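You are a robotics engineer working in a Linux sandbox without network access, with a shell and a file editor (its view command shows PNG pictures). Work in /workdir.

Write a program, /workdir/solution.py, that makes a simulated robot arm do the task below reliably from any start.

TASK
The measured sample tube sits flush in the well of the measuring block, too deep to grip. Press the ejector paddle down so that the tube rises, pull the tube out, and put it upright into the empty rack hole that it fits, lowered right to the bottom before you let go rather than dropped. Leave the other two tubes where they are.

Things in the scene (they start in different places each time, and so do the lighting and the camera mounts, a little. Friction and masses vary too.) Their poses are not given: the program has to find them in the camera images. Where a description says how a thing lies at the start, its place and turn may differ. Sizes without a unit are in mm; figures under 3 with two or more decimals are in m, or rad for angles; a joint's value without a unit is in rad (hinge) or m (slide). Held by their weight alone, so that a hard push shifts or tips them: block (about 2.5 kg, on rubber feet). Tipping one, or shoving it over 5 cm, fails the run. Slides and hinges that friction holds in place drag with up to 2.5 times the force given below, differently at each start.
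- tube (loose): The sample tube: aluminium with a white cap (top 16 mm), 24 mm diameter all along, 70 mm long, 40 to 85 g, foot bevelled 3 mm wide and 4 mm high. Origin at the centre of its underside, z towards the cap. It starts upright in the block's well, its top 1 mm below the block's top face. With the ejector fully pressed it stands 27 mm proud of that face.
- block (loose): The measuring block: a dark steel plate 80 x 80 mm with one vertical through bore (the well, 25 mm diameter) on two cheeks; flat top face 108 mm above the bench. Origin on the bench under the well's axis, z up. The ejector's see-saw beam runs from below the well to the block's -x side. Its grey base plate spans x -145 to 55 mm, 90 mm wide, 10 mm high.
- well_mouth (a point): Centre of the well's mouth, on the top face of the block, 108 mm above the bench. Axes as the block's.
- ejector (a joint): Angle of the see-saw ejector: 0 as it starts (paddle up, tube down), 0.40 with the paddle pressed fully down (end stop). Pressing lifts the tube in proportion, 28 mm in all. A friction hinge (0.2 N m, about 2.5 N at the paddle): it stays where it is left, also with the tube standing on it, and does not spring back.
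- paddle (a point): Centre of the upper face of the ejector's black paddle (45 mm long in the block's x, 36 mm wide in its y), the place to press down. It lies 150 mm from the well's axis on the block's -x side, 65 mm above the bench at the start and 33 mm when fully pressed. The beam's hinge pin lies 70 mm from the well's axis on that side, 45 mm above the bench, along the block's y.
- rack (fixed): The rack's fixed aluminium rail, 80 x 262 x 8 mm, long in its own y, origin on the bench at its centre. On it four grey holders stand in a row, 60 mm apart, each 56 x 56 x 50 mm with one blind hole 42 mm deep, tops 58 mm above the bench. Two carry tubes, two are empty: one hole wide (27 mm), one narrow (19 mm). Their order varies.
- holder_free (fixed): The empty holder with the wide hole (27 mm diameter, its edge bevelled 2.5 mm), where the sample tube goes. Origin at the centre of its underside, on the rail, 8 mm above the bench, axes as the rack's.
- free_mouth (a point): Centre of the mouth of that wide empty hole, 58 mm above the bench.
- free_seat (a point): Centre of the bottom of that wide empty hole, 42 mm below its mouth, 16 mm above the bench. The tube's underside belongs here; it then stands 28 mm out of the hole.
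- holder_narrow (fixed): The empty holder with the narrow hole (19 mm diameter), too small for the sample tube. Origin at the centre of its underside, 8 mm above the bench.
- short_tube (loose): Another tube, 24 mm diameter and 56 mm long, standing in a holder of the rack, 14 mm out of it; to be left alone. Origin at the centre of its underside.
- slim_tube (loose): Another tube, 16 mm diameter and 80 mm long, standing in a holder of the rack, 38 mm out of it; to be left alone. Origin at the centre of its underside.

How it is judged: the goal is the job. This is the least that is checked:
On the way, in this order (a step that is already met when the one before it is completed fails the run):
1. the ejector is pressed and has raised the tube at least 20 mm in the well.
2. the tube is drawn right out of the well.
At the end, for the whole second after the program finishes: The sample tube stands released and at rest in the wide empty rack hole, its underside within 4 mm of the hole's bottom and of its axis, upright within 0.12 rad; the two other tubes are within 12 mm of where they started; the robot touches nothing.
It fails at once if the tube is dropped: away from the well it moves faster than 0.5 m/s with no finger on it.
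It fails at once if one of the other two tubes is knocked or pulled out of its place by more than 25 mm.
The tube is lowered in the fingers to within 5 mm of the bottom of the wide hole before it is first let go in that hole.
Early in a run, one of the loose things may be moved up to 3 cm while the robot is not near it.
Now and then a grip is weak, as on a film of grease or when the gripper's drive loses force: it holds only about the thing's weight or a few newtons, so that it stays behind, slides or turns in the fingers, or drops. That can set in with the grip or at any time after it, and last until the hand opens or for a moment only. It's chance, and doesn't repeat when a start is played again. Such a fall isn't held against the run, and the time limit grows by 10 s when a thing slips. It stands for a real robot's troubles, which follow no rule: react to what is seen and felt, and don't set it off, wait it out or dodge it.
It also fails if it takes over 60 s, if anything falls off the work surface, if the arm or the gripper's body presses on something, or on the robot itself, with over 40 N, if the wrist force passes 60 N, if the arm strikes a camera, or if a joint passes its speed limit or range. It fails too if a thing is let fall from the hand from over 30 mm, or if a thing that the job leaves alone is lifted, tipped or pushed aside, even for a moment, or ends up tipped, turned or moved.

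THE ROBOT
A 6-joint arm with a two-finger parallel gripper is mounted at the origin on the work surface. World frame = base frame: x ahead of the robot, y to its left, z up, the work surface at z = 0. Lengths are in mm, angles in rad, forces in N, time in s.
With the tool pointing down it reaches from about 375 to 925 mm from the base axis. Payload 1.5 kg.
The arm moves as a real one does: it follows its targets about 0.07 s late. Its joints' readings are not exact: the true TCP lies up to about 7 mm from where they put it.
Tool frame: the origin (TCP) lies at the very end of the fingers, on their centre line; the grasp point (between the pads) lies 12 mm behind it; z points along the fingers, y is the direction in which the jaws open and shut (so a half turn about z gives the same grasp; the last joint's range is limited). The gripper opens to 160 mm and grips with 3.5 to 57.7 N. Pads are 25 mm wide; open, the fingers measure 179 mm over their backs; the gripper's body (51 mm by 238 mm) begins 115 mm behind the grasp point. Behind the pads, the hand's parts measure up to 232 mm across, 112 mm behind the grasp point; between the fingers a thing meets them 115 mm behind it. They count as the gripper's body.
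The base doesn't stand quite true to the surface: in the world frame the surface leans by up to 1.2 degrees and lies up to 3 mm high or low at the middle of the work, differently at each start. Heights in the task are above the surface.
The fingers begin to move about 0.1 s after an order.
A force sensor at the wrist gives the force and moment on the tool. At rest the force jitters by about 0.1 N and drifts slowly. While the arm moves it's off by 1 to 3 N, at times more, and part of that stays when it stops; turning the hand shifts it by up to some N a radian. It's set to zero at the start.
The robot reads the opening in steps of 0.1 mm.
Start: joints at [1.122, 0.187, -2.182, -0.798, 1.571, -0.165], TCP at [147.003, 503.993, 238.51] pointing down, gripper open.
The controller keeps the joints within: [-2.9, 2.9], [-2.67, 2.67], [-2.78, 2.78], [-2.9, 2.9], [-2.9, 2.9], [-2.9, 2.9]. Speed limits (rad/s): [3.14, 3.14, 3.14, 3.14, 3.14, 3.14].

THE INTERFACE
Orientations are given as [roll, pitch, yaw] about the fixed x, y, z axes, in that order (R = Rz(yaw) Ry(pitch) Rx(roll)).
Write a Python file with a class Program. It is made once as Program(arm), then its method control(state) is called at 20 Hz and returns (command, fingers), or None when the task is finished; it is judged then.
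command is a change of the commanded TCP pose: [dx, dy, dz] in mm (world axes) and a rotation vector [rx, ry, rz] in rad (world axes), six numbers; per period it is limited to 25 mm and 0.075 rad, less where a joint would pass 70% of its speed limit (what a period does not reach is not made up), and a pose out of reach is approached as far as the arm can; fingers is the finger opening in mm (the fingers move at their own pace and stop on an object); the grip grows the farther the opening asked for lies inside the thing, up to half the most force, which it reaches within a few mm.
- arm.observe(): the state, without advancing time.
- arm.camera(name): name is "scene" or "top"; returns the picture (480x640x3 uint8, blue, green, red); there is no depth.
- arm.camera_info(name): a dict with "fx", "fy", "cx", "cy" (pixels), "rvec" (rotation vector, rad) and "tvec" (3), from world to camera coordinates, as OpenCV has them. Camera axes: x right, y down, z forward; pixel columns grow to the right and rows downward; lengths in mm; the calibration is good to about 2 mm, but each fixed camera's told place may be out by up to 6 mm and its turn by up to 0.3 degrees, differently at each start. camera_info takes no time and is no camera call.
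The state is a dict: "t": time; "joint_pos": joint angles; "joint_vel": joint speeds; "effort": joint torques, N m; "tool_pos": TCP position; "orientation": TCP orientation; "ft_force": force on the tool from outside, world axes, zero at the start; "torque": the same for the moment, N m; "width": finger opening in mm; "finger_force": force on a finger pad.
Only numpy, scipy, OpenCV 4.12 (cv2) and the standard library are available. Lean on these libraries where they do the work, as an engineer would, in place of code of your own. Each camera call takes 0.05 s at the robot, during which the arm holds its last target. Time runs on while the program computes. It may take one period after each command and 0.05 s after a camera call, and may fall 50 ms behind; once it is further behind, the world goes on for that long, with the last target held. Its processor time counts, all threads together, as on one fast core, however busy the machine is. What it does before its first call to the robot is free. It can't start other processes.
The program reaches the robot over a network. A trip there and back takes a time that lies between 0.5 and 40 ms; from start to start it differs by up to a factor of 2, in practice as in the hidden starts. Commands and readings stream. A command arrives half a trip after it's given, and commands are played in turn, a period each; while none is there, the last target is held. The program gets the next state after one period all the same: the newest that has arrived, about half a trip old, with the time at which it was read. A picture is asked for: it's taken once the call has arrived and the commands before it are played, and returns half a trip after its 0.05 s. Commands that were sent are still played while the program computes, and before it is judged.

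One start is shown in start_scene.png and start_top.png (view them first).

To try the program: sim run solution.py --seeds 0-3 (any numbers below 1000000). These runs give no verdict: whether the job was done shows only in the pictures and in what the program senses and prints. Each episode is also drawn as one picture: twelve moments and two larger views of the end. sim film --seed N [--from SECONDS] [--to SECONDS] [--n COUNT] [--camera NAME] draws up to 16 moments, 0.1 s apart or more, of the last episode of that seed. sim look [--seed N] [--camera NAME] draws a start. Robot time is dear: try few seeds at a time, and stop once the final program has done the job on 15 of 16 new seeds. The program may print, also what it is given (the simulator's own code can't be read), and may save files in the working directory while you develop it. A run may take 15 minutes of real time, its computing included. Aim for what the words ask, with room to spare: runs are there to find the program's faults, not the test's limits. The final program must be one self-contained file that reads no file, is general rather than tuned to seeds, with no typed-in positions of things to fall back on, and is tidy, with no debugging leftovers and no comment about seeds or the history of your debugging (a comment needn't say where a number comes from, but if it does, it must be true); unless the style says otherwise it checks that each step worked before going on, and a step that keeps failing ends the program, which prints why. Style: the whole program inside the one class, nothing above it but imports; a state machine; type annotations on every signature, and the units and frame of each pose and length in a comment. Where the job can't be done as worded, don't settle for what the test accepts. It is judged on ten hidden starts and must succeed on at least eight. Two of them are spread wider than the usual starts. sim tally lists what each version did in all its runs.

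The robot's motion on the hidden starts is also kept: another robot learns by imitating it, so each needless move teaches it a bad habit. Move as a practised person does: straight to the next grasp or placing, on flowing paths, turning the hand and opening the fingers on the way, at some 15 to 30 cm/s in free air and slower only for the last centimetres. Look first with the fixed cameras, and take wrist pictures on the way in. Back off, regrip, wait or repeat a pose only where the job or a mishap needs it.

View /workdir/start_scene.png

View /workdir/start_top.png

```bash
cd /workdir; ls -la; sim --help; sim run --help; sim look --help; sim film --help; nproc; python3 -c "import cv2,scipy,numpy;print(cv2.__version__,scipy.__version__,numpy.__version__)"
```

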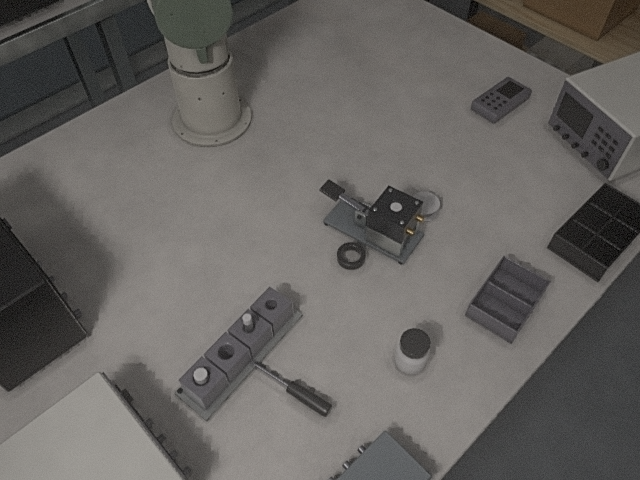

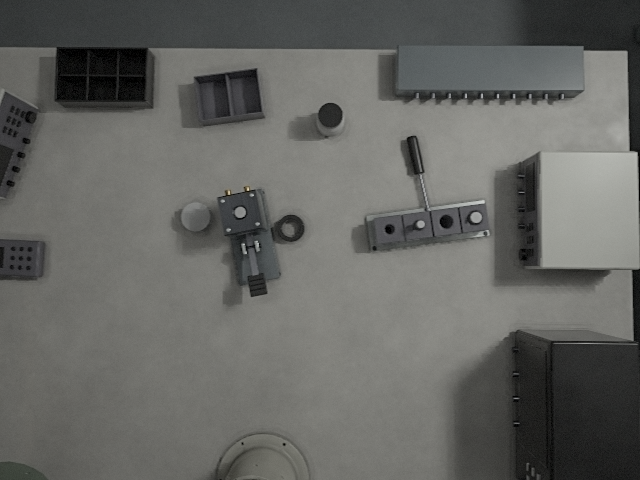

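```text
total 800
drwxr-xr-x  3 agent agent   4096 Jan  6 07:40 .
drwxr-xr-x 23 root  root    4096 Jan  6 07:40 ..
drwxr-xr-x  2 agent agent   4096 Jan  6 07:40 pics
-rw-r--r--  1 agent agent 440677 Jan  1  1970 start_scene.png
-rw-r--r--  1 agent agent 361316 Jan  1  1970 start_top.png
usage: sim [-h] {run,look,film,tally} ...

positional arguments:
  {run,look,film,tally}

options:
  -h, --help            show this help message and exit
usage: sim run [-h] [--seeds SEEDS] [--film] program

positional arguments:
  program

options:
  -h, --help     show this help message and exit
  --seeds SEEDS
  --film
usage: sim look [-h] [--seed SEED] [--camera CAMERA]

options:
  -h, --help       show this help message and exit
  --seed SEED
  --camera CAMERA
usage: sim film [-h] [--seed SEED] [--from START] [--to STOP] [--n N]
                [--camera CAMERA]

options:
  -h, --help       show this help message and exit
  --seed SEED
  --from START
  --to STOP
  --n N
  --camera CAMERA
4
4.12.0 1.16.1 2.3.5
```

```bash
cd /workdir; mkdir -p dev; cat > dev/grab.py <<'E'
import numpy as np, cv2, pickle, time, os
class Program:
    def __init__(s, arm):
        d={'st':arm.observe()}
        for n in ('scene','top'):
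            d[n]=[arm.camera(n) for _ in range(3)]; d[n+'_i']=arm.camera_info(n)
            print(n,d[n+'_i'])
        print(arm.observe())
        k=len([f for f in os.listdir('/workdir/dev') if f.startswith('g_')])
        pickle.dump(d,open('/workdir/dev/g_%d.pkl'%time.time_ns(),'wb'))
    def control(s,state): return None
E
time sim run dev/grab.py --seeds 0-1; time sim look --seed 2; sim look --seed 2 --camera top; ls -la pics dev; sim tally
```

```text
seed 0: ran (1.62 s)
  peaks (forces smoothed over 0.04 s; joint_speed as a share of its limit): {'wrist_N': 0.12, 'joint_speed': 0.0}
  printed:
    scene {'fx': 572.2462273660212, 'fy': 572.2462273660212, 'cx': 322.54383837069787, 'cy': 239.27420592288357, 'rvec': array([ 2.34738315,  1.01275217, -0.30927302]), 'tvec': array([-261.2671209 , -316.25821027, 1444.53623606])}
    top {'fx': 568.8005913187267, 'fy': 568.8005913187267, 'cx': 319.06528986777175, 'cy': 234.42710065804846, 'rvec': array([ 2.17420358, -2.19092506,  0.06485445]), 'tvec': array([-128.87206196,  523.1552985 , 1198.77673448])}
    {'t': 0.325, 'joint_pos': array([ 1.12179264,  0.18693541, -2.18965033, -0.79190875,  1.57094501,
           -0.16523171]), 'joint_vel': array([ 0.00190292, -0.00173121, -0.00220451,  0.00012963, -0.0019352 ,
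           -0.00017604]), 'effort': array([-1.54503711e-01, -3.43810988e+01,  1.94868846e+01, -4.98220036e+00,
           -2.16414890e-02,  1.14919575e-03]), 'tool_pos': array([144.45127818, 498.77919047, 233.7985746 ]), 'orientation': array([-3.13916275,  0.01366715,  1.28703992]), 'ft_force': array([-0.10316881,  0.07910283,  0.00263916]), 'torque': array([-0.00387637, -0.00019026, -0.00048206]), 'finger_force': 0.0, 'width': 160.016}
seed 1: ran (1.62 s)
  peaks (forces smoothed over 0.04 s; joint_speed as a share of its limit): {'wrist_N': 0.11, 'joint_speed': 0.0}
  printed:
    scene {'fx': 572.2462273660212, 'fy': 572.2462273660212, 'cx': 322.54383837069787, 'cy': 239.27420592288357, 'rvec': array([ 2.33078658,  0.96362755, -0.33318318]), 'tvec': array([-280.55480283, -296.49336267, 1431.69978699])}
    top {'fx': 568.8005913187267, 'fy': 568.8005913187267, 'cx': 319.06528986777175, 'cy': 234.42710065804846, 'rvec': array([ 2.16769252, -2.21191909,  0.0675021 ]), 'tvec': array([-107.50337657,  520.81517386, 1220.29984052])}
    {'t': 0.3167, 'joint_pos': array([ 1.12193234,  0.18691724, -2.18982837, -0.7918842 ,  1.57102765,
           -0.16520618]), 'joint_vel': array([ 0.00134402, -0.00083306, -0.00246896, -0.00106916, -0.00028614,
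            0.00107602]), 'effort': array([-7.89597774e-01, -3.36163780e+01,  1.98031779e+01, -4.99789803e+00,
           -5.43583611e-02, -4.37348224e-03]), 'tool_pos': array([144.31888727, 498.72157535, 233.72566508]), 'orientation': array([-3.13905124,  0.01383553,  1.28715447]), 'ft_force': array([-0.09315864,  0.03192256,  0.05701167]), 'torque': array([-0.00462758,  0.00584862, -0.00298183]), 'finger_force': 0.0, 'width': 160.016}
2 run
picture: /workdir/pics/look_1.png
picture: /workdir/pics/look_2.png
dev:
total 10820
drwxr-xr-x 2 agent agent    4096 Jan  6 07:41 .
drwxr-xr-x 4 agent agent    4096 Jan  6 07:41 ..
-rw-r--r-- 1 agent agent 5531019 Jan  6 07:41 g_1799221290884828300.pkl
-rw-r--r-- 1 agent agent 5531019 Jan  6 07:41 g_1799221290884910160.pkl
-rw-r--r-- 1 agent agent     477 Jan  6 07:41 grab.py

pics:
total 804
drwxr-xr-x 2 agent agent   4096 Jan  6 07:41 .
drwxr-xr-x 4 agent agent   4096 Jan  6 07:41 ..
-rw-r--r-- 1 agent agent 454377 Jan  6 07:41 look_1.png
-rw-r--r-- 1 agent agent 359334 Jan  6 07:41 look_2.png
version 1, dev/grab.py: 2 runs, on seeds 0-1; peak wrist force 0 N, highest fall 0 mm, largest shift of a thing to be left alone 0 mm
The program as it stands hasn't run.

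real	0m3.558s
user	0m0.030s
sys	0m0.004s

real	0m1.637s
user	0m0.020s
sys	0m0.010s
```

```bash
cd /workdir; for s in 3 4 5 6 7 8; do sim look --seed $s --camera scene; sim look --seed $s --camera top; done >/dev/null; python3 -c "
import cv2,numpy as np
im=[cv2.imread(f'pics/look_{i}.png') for i in range(1,15)]
print(im[0].shape)
cv2.imwrite('dev/a.png',np.vstack([np.hstack([im[2*i+1] for i in range(j,j+3)]) for j in (1,4)]))
cv2.imwrite('dev/b.png',np.vstack([np.hstack([im[2*i] for i in range(j,j+3)]) for j in (1,4)]))
a=cv2.imread('start_top.png');b=cv2.imread('start_scene.png')
z=lambda x:cv2.resize(np.clip(x*1.5,0,255).astype('u1'),None,fx=5,fy=5,interpolation=cv2.INTER_CUBIC)
cv2.imwrite('dev/c.png',np.vstack([z(a[170:310,190:500]),z(np.hstack([b[165:305,300:450],b[280:420,160:320]]))]))
"
```

View /workdir/dev/a.png

View /workdir/dev/b.png

View /workdir/dev/c.png

```text
(480, 640, 3)
```

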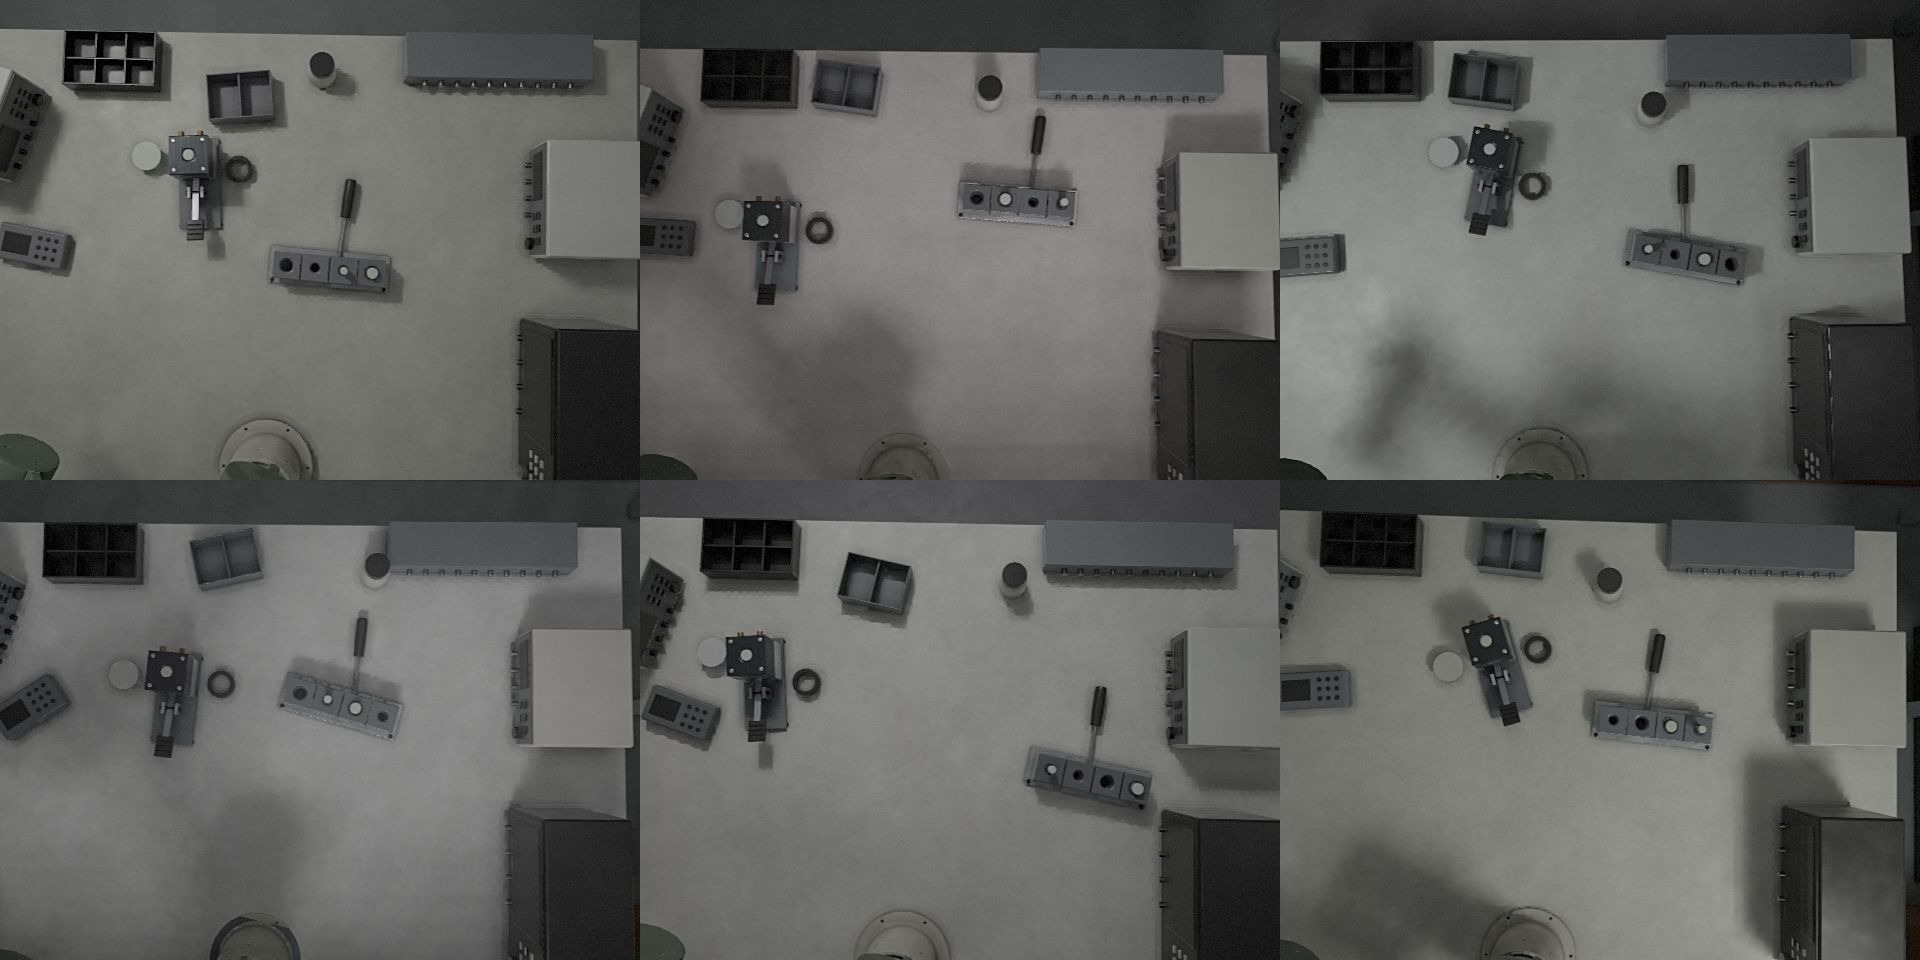

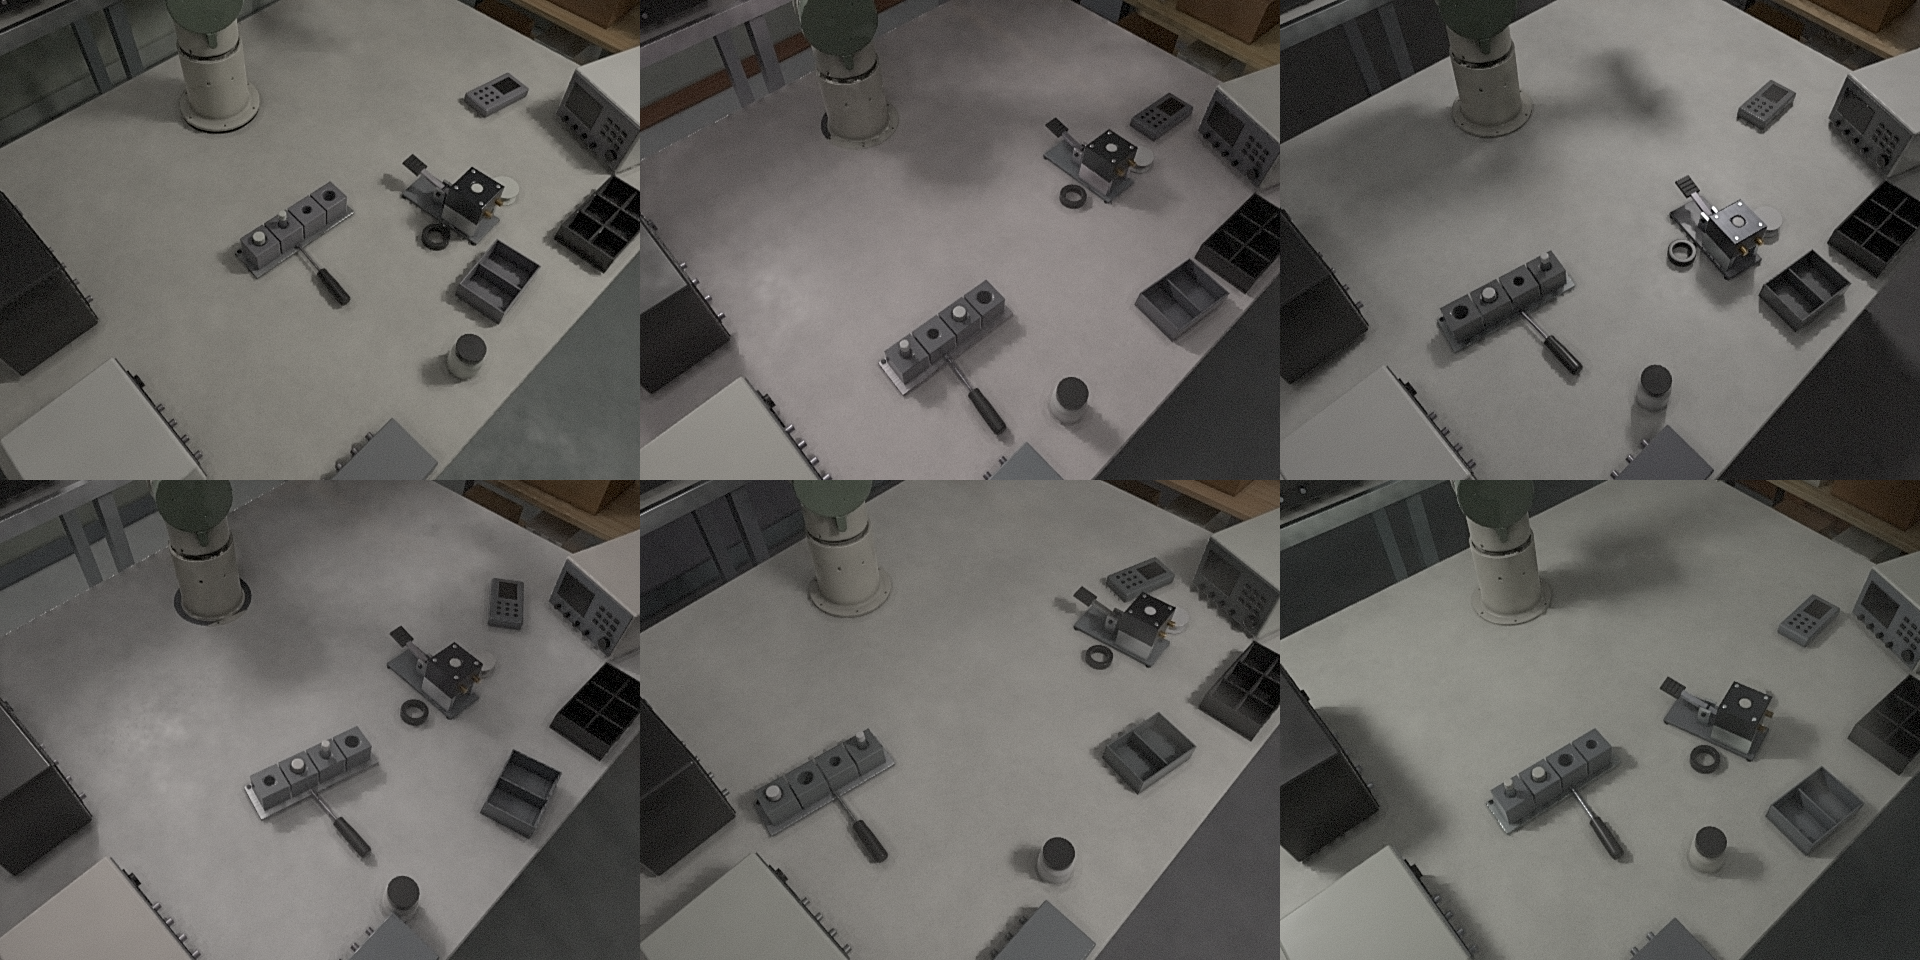

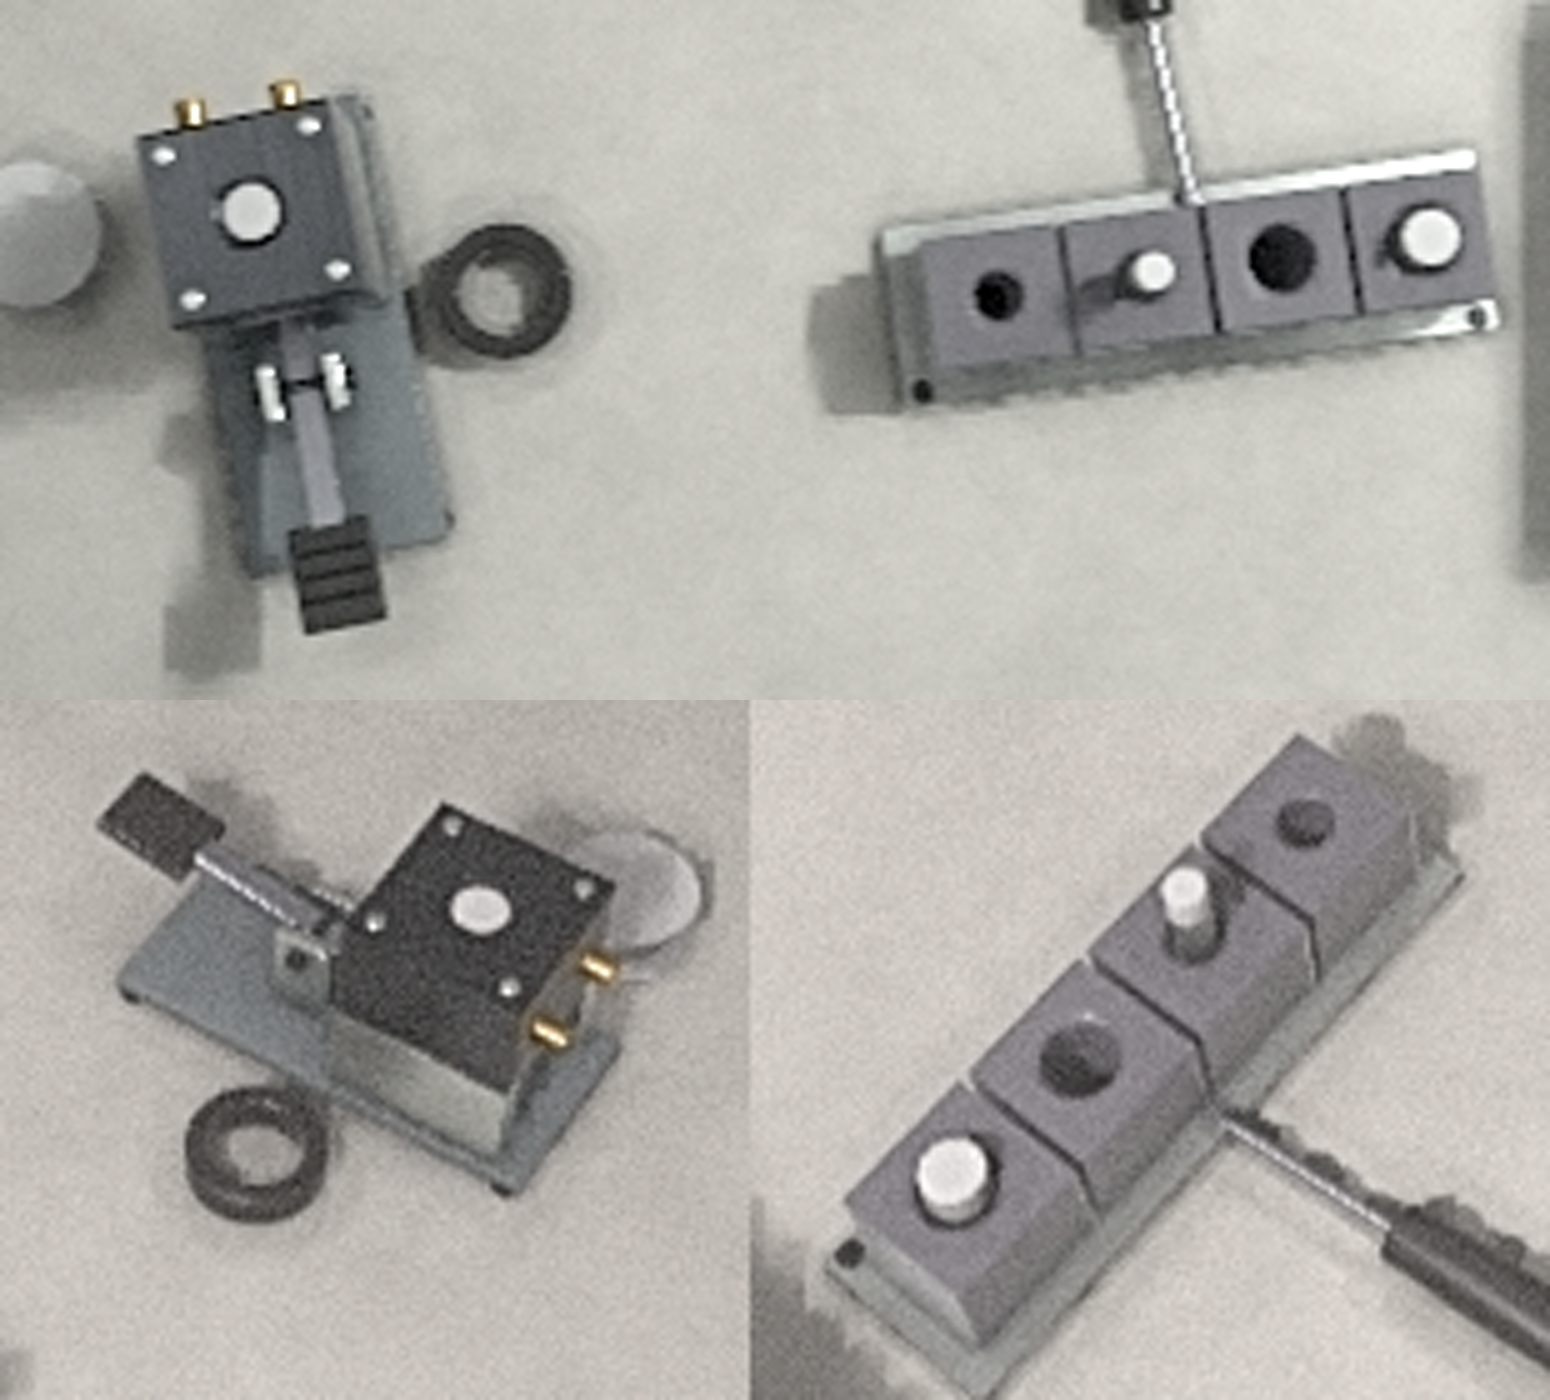

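```bash
cd /workdir; cat > dev/u.py <<'E'
import numpy as np, cv2, pickle, glob
def P(i):
    K=np.array([[i['fx'],0,i['cx']],[0,i['fy'],i['cy']],[0,0,1]]);R=cv2.Rodrigues(np.array(i['rvec']))[0]
    return K@np.c_[R,i['tvec']], -R.T@i['tvec']
def ortho(im,i,z,x0,y0,w,h,s=1):
    p=P(i)[0]; H=p@np.array([[s,0,x0],[0,s,y0],[0,0,z],[0,0,1]])
    return cv2.warpPerspective(im,H,(w,h),flags=cv2.INTER_CUBIC|cv2.WARP_INVERSE_MAP)
E
cd dev; python3 -c "
from u import *
rows=[]
for f in sorted(glob.glob('g_*')):
    d=pickle.load(open(f,'rb'))
    for n in ('top','scene'): print(n,P(d[n+'_i'])[1], np.std(d[n][0].astype(float)-d[n][1])/1.41, [x.mean() for x in d[n]])
    rows.append(np.hstack([ortho(d[n][0],d[n+'_i'],z,300,-450,500,900) for z in (108,58) for n in ('top','scene')]))
cv2.imwrite('a.png',np.vstack(rows))
"
```

View /workdir/dev/a.png

```text
top [ 439.38572745 -143.10518215 1230.37645588] 1.9212081204332083 [np.float64(98.31702799479167), np.float64(98.31972005208333), np.float64(98.3184765625)]
scene [ 964.90580587 -567.93489708 1000.68548496] 3.7828540698056146 [np.float64(98.91892686631944), np.float64(98.91503146701389), np.float64(98.92521484375)]
top [ 442.15576921 -117.46514256 1250.05493404] 1.8999636534681938 [np.float64(100.23850694444444), np.float64(100.23593967013889), np.float64(100.23703016493056)]
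scene [ 983.25246542 -577.12938355  957.35043502] 3.7923825365687494 [np.float64(100.08977322048611), np.float64(100.08439127604167), np.float64(100.08719618055555)]
```

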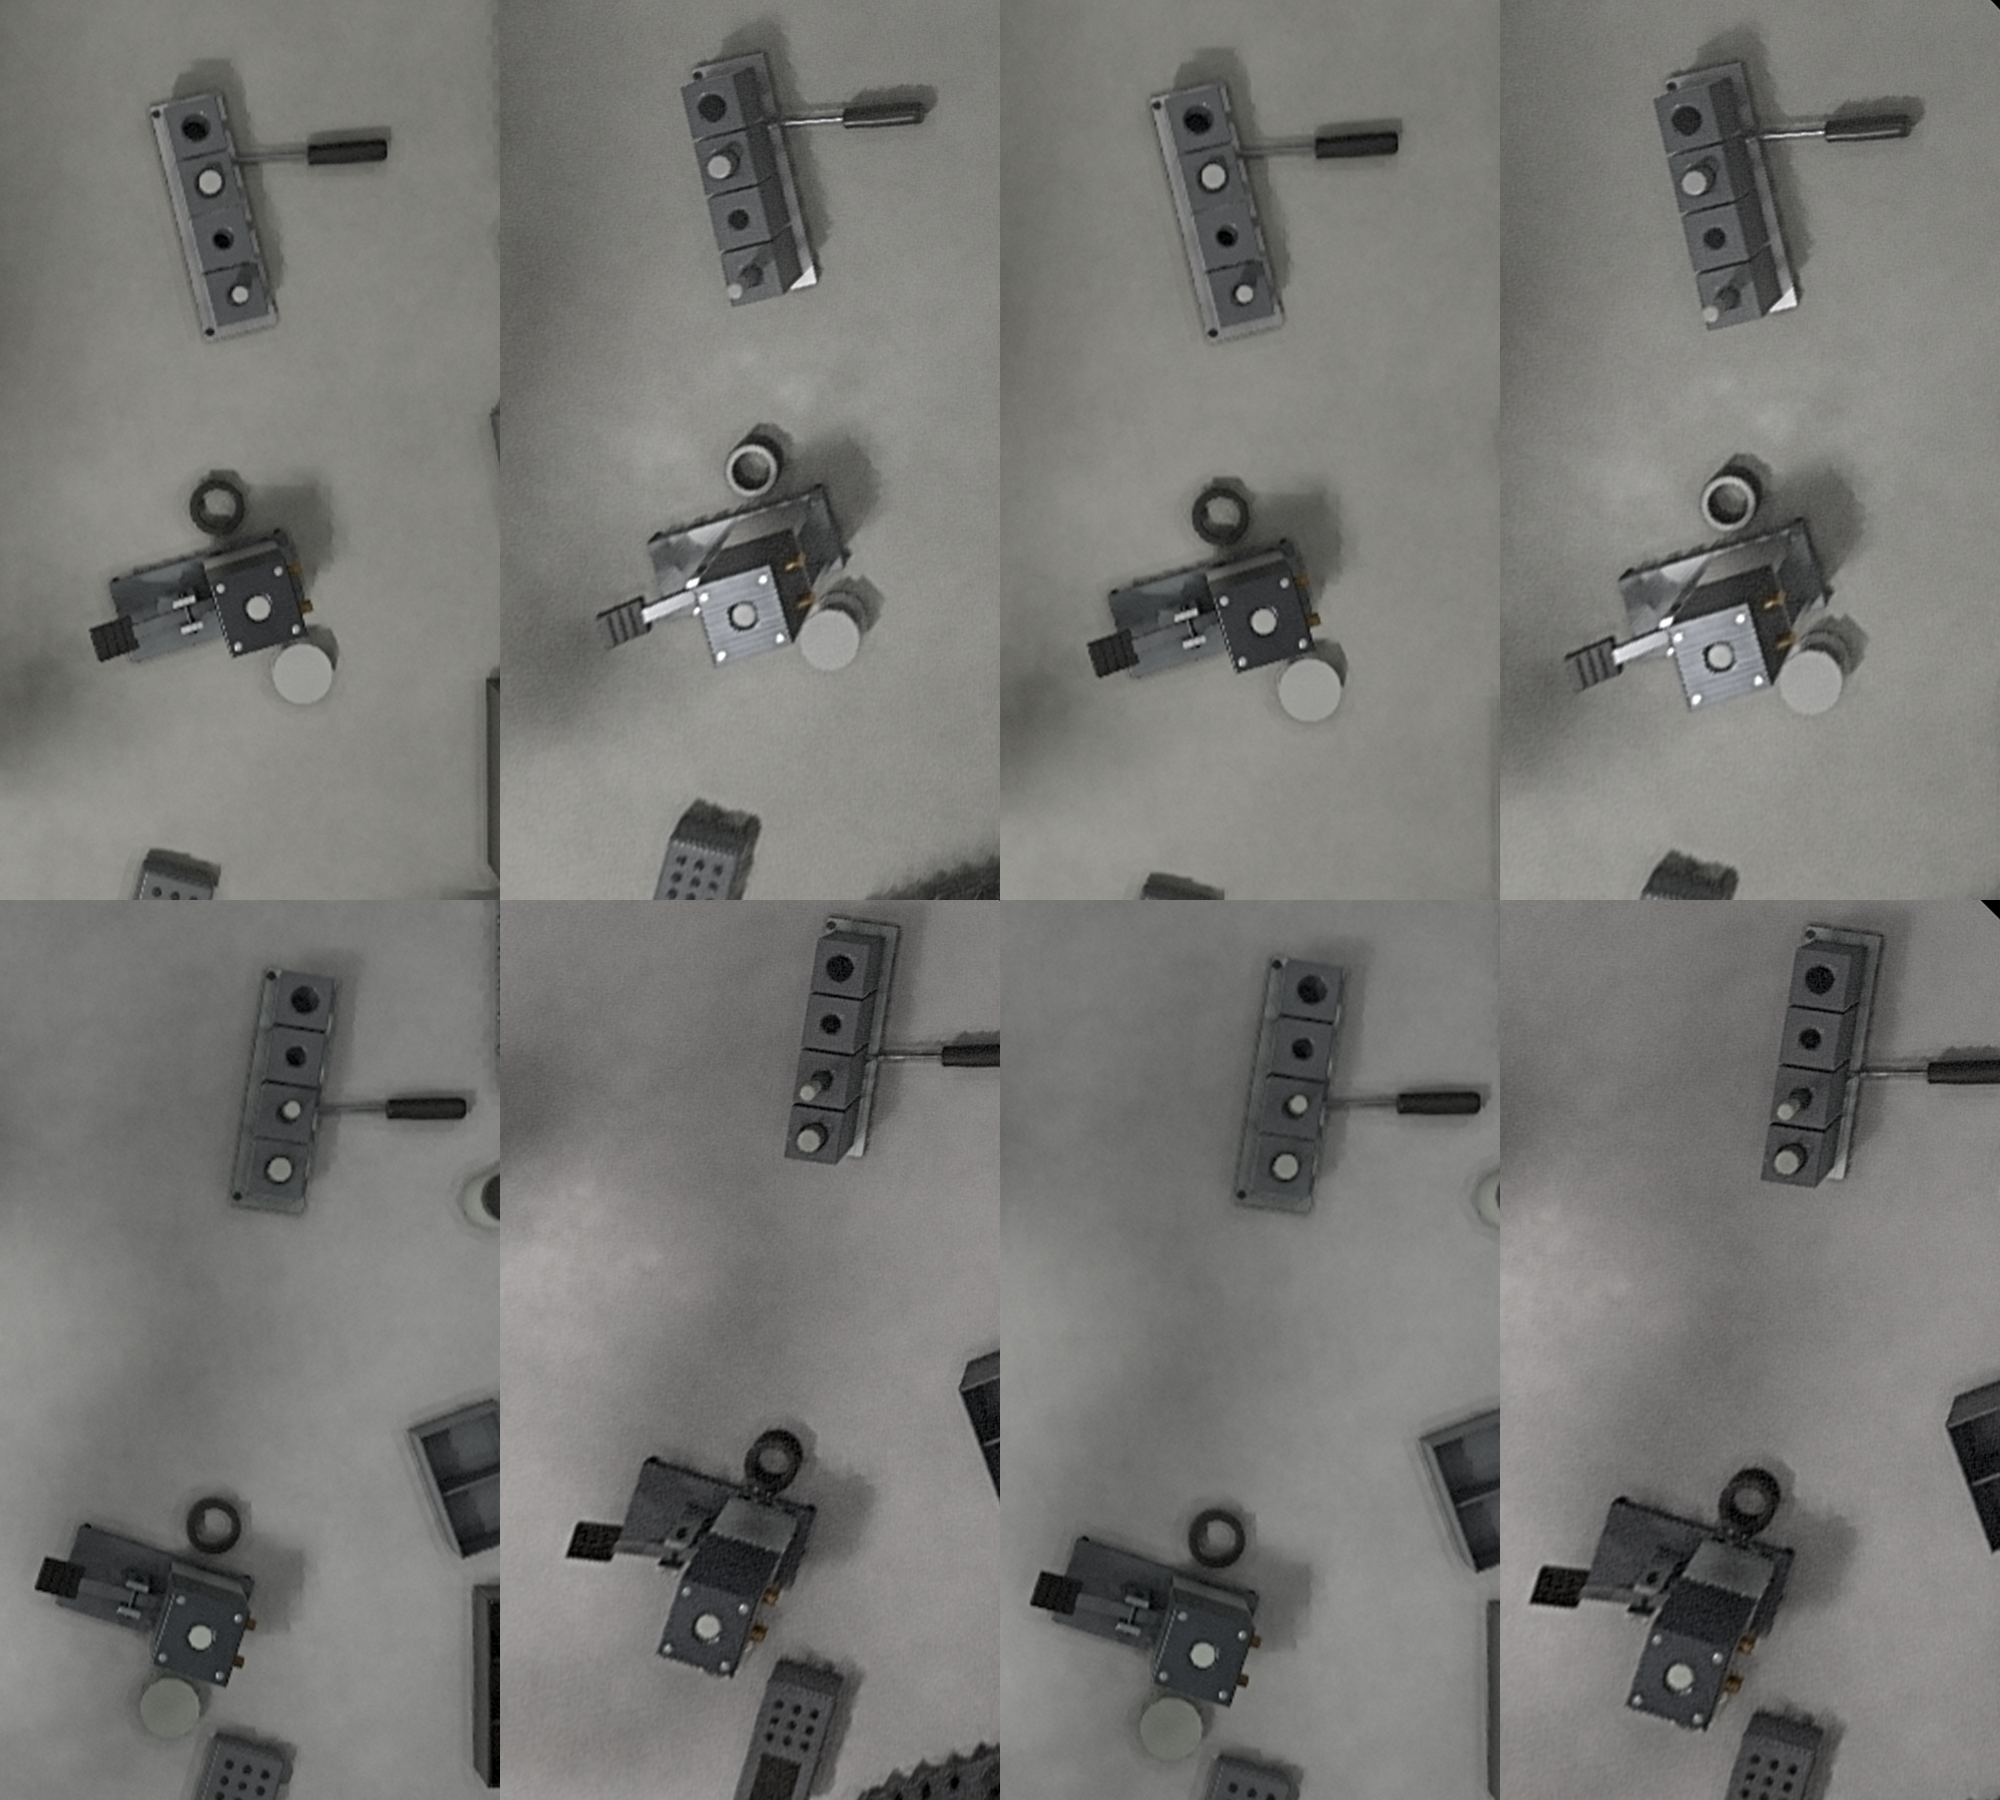

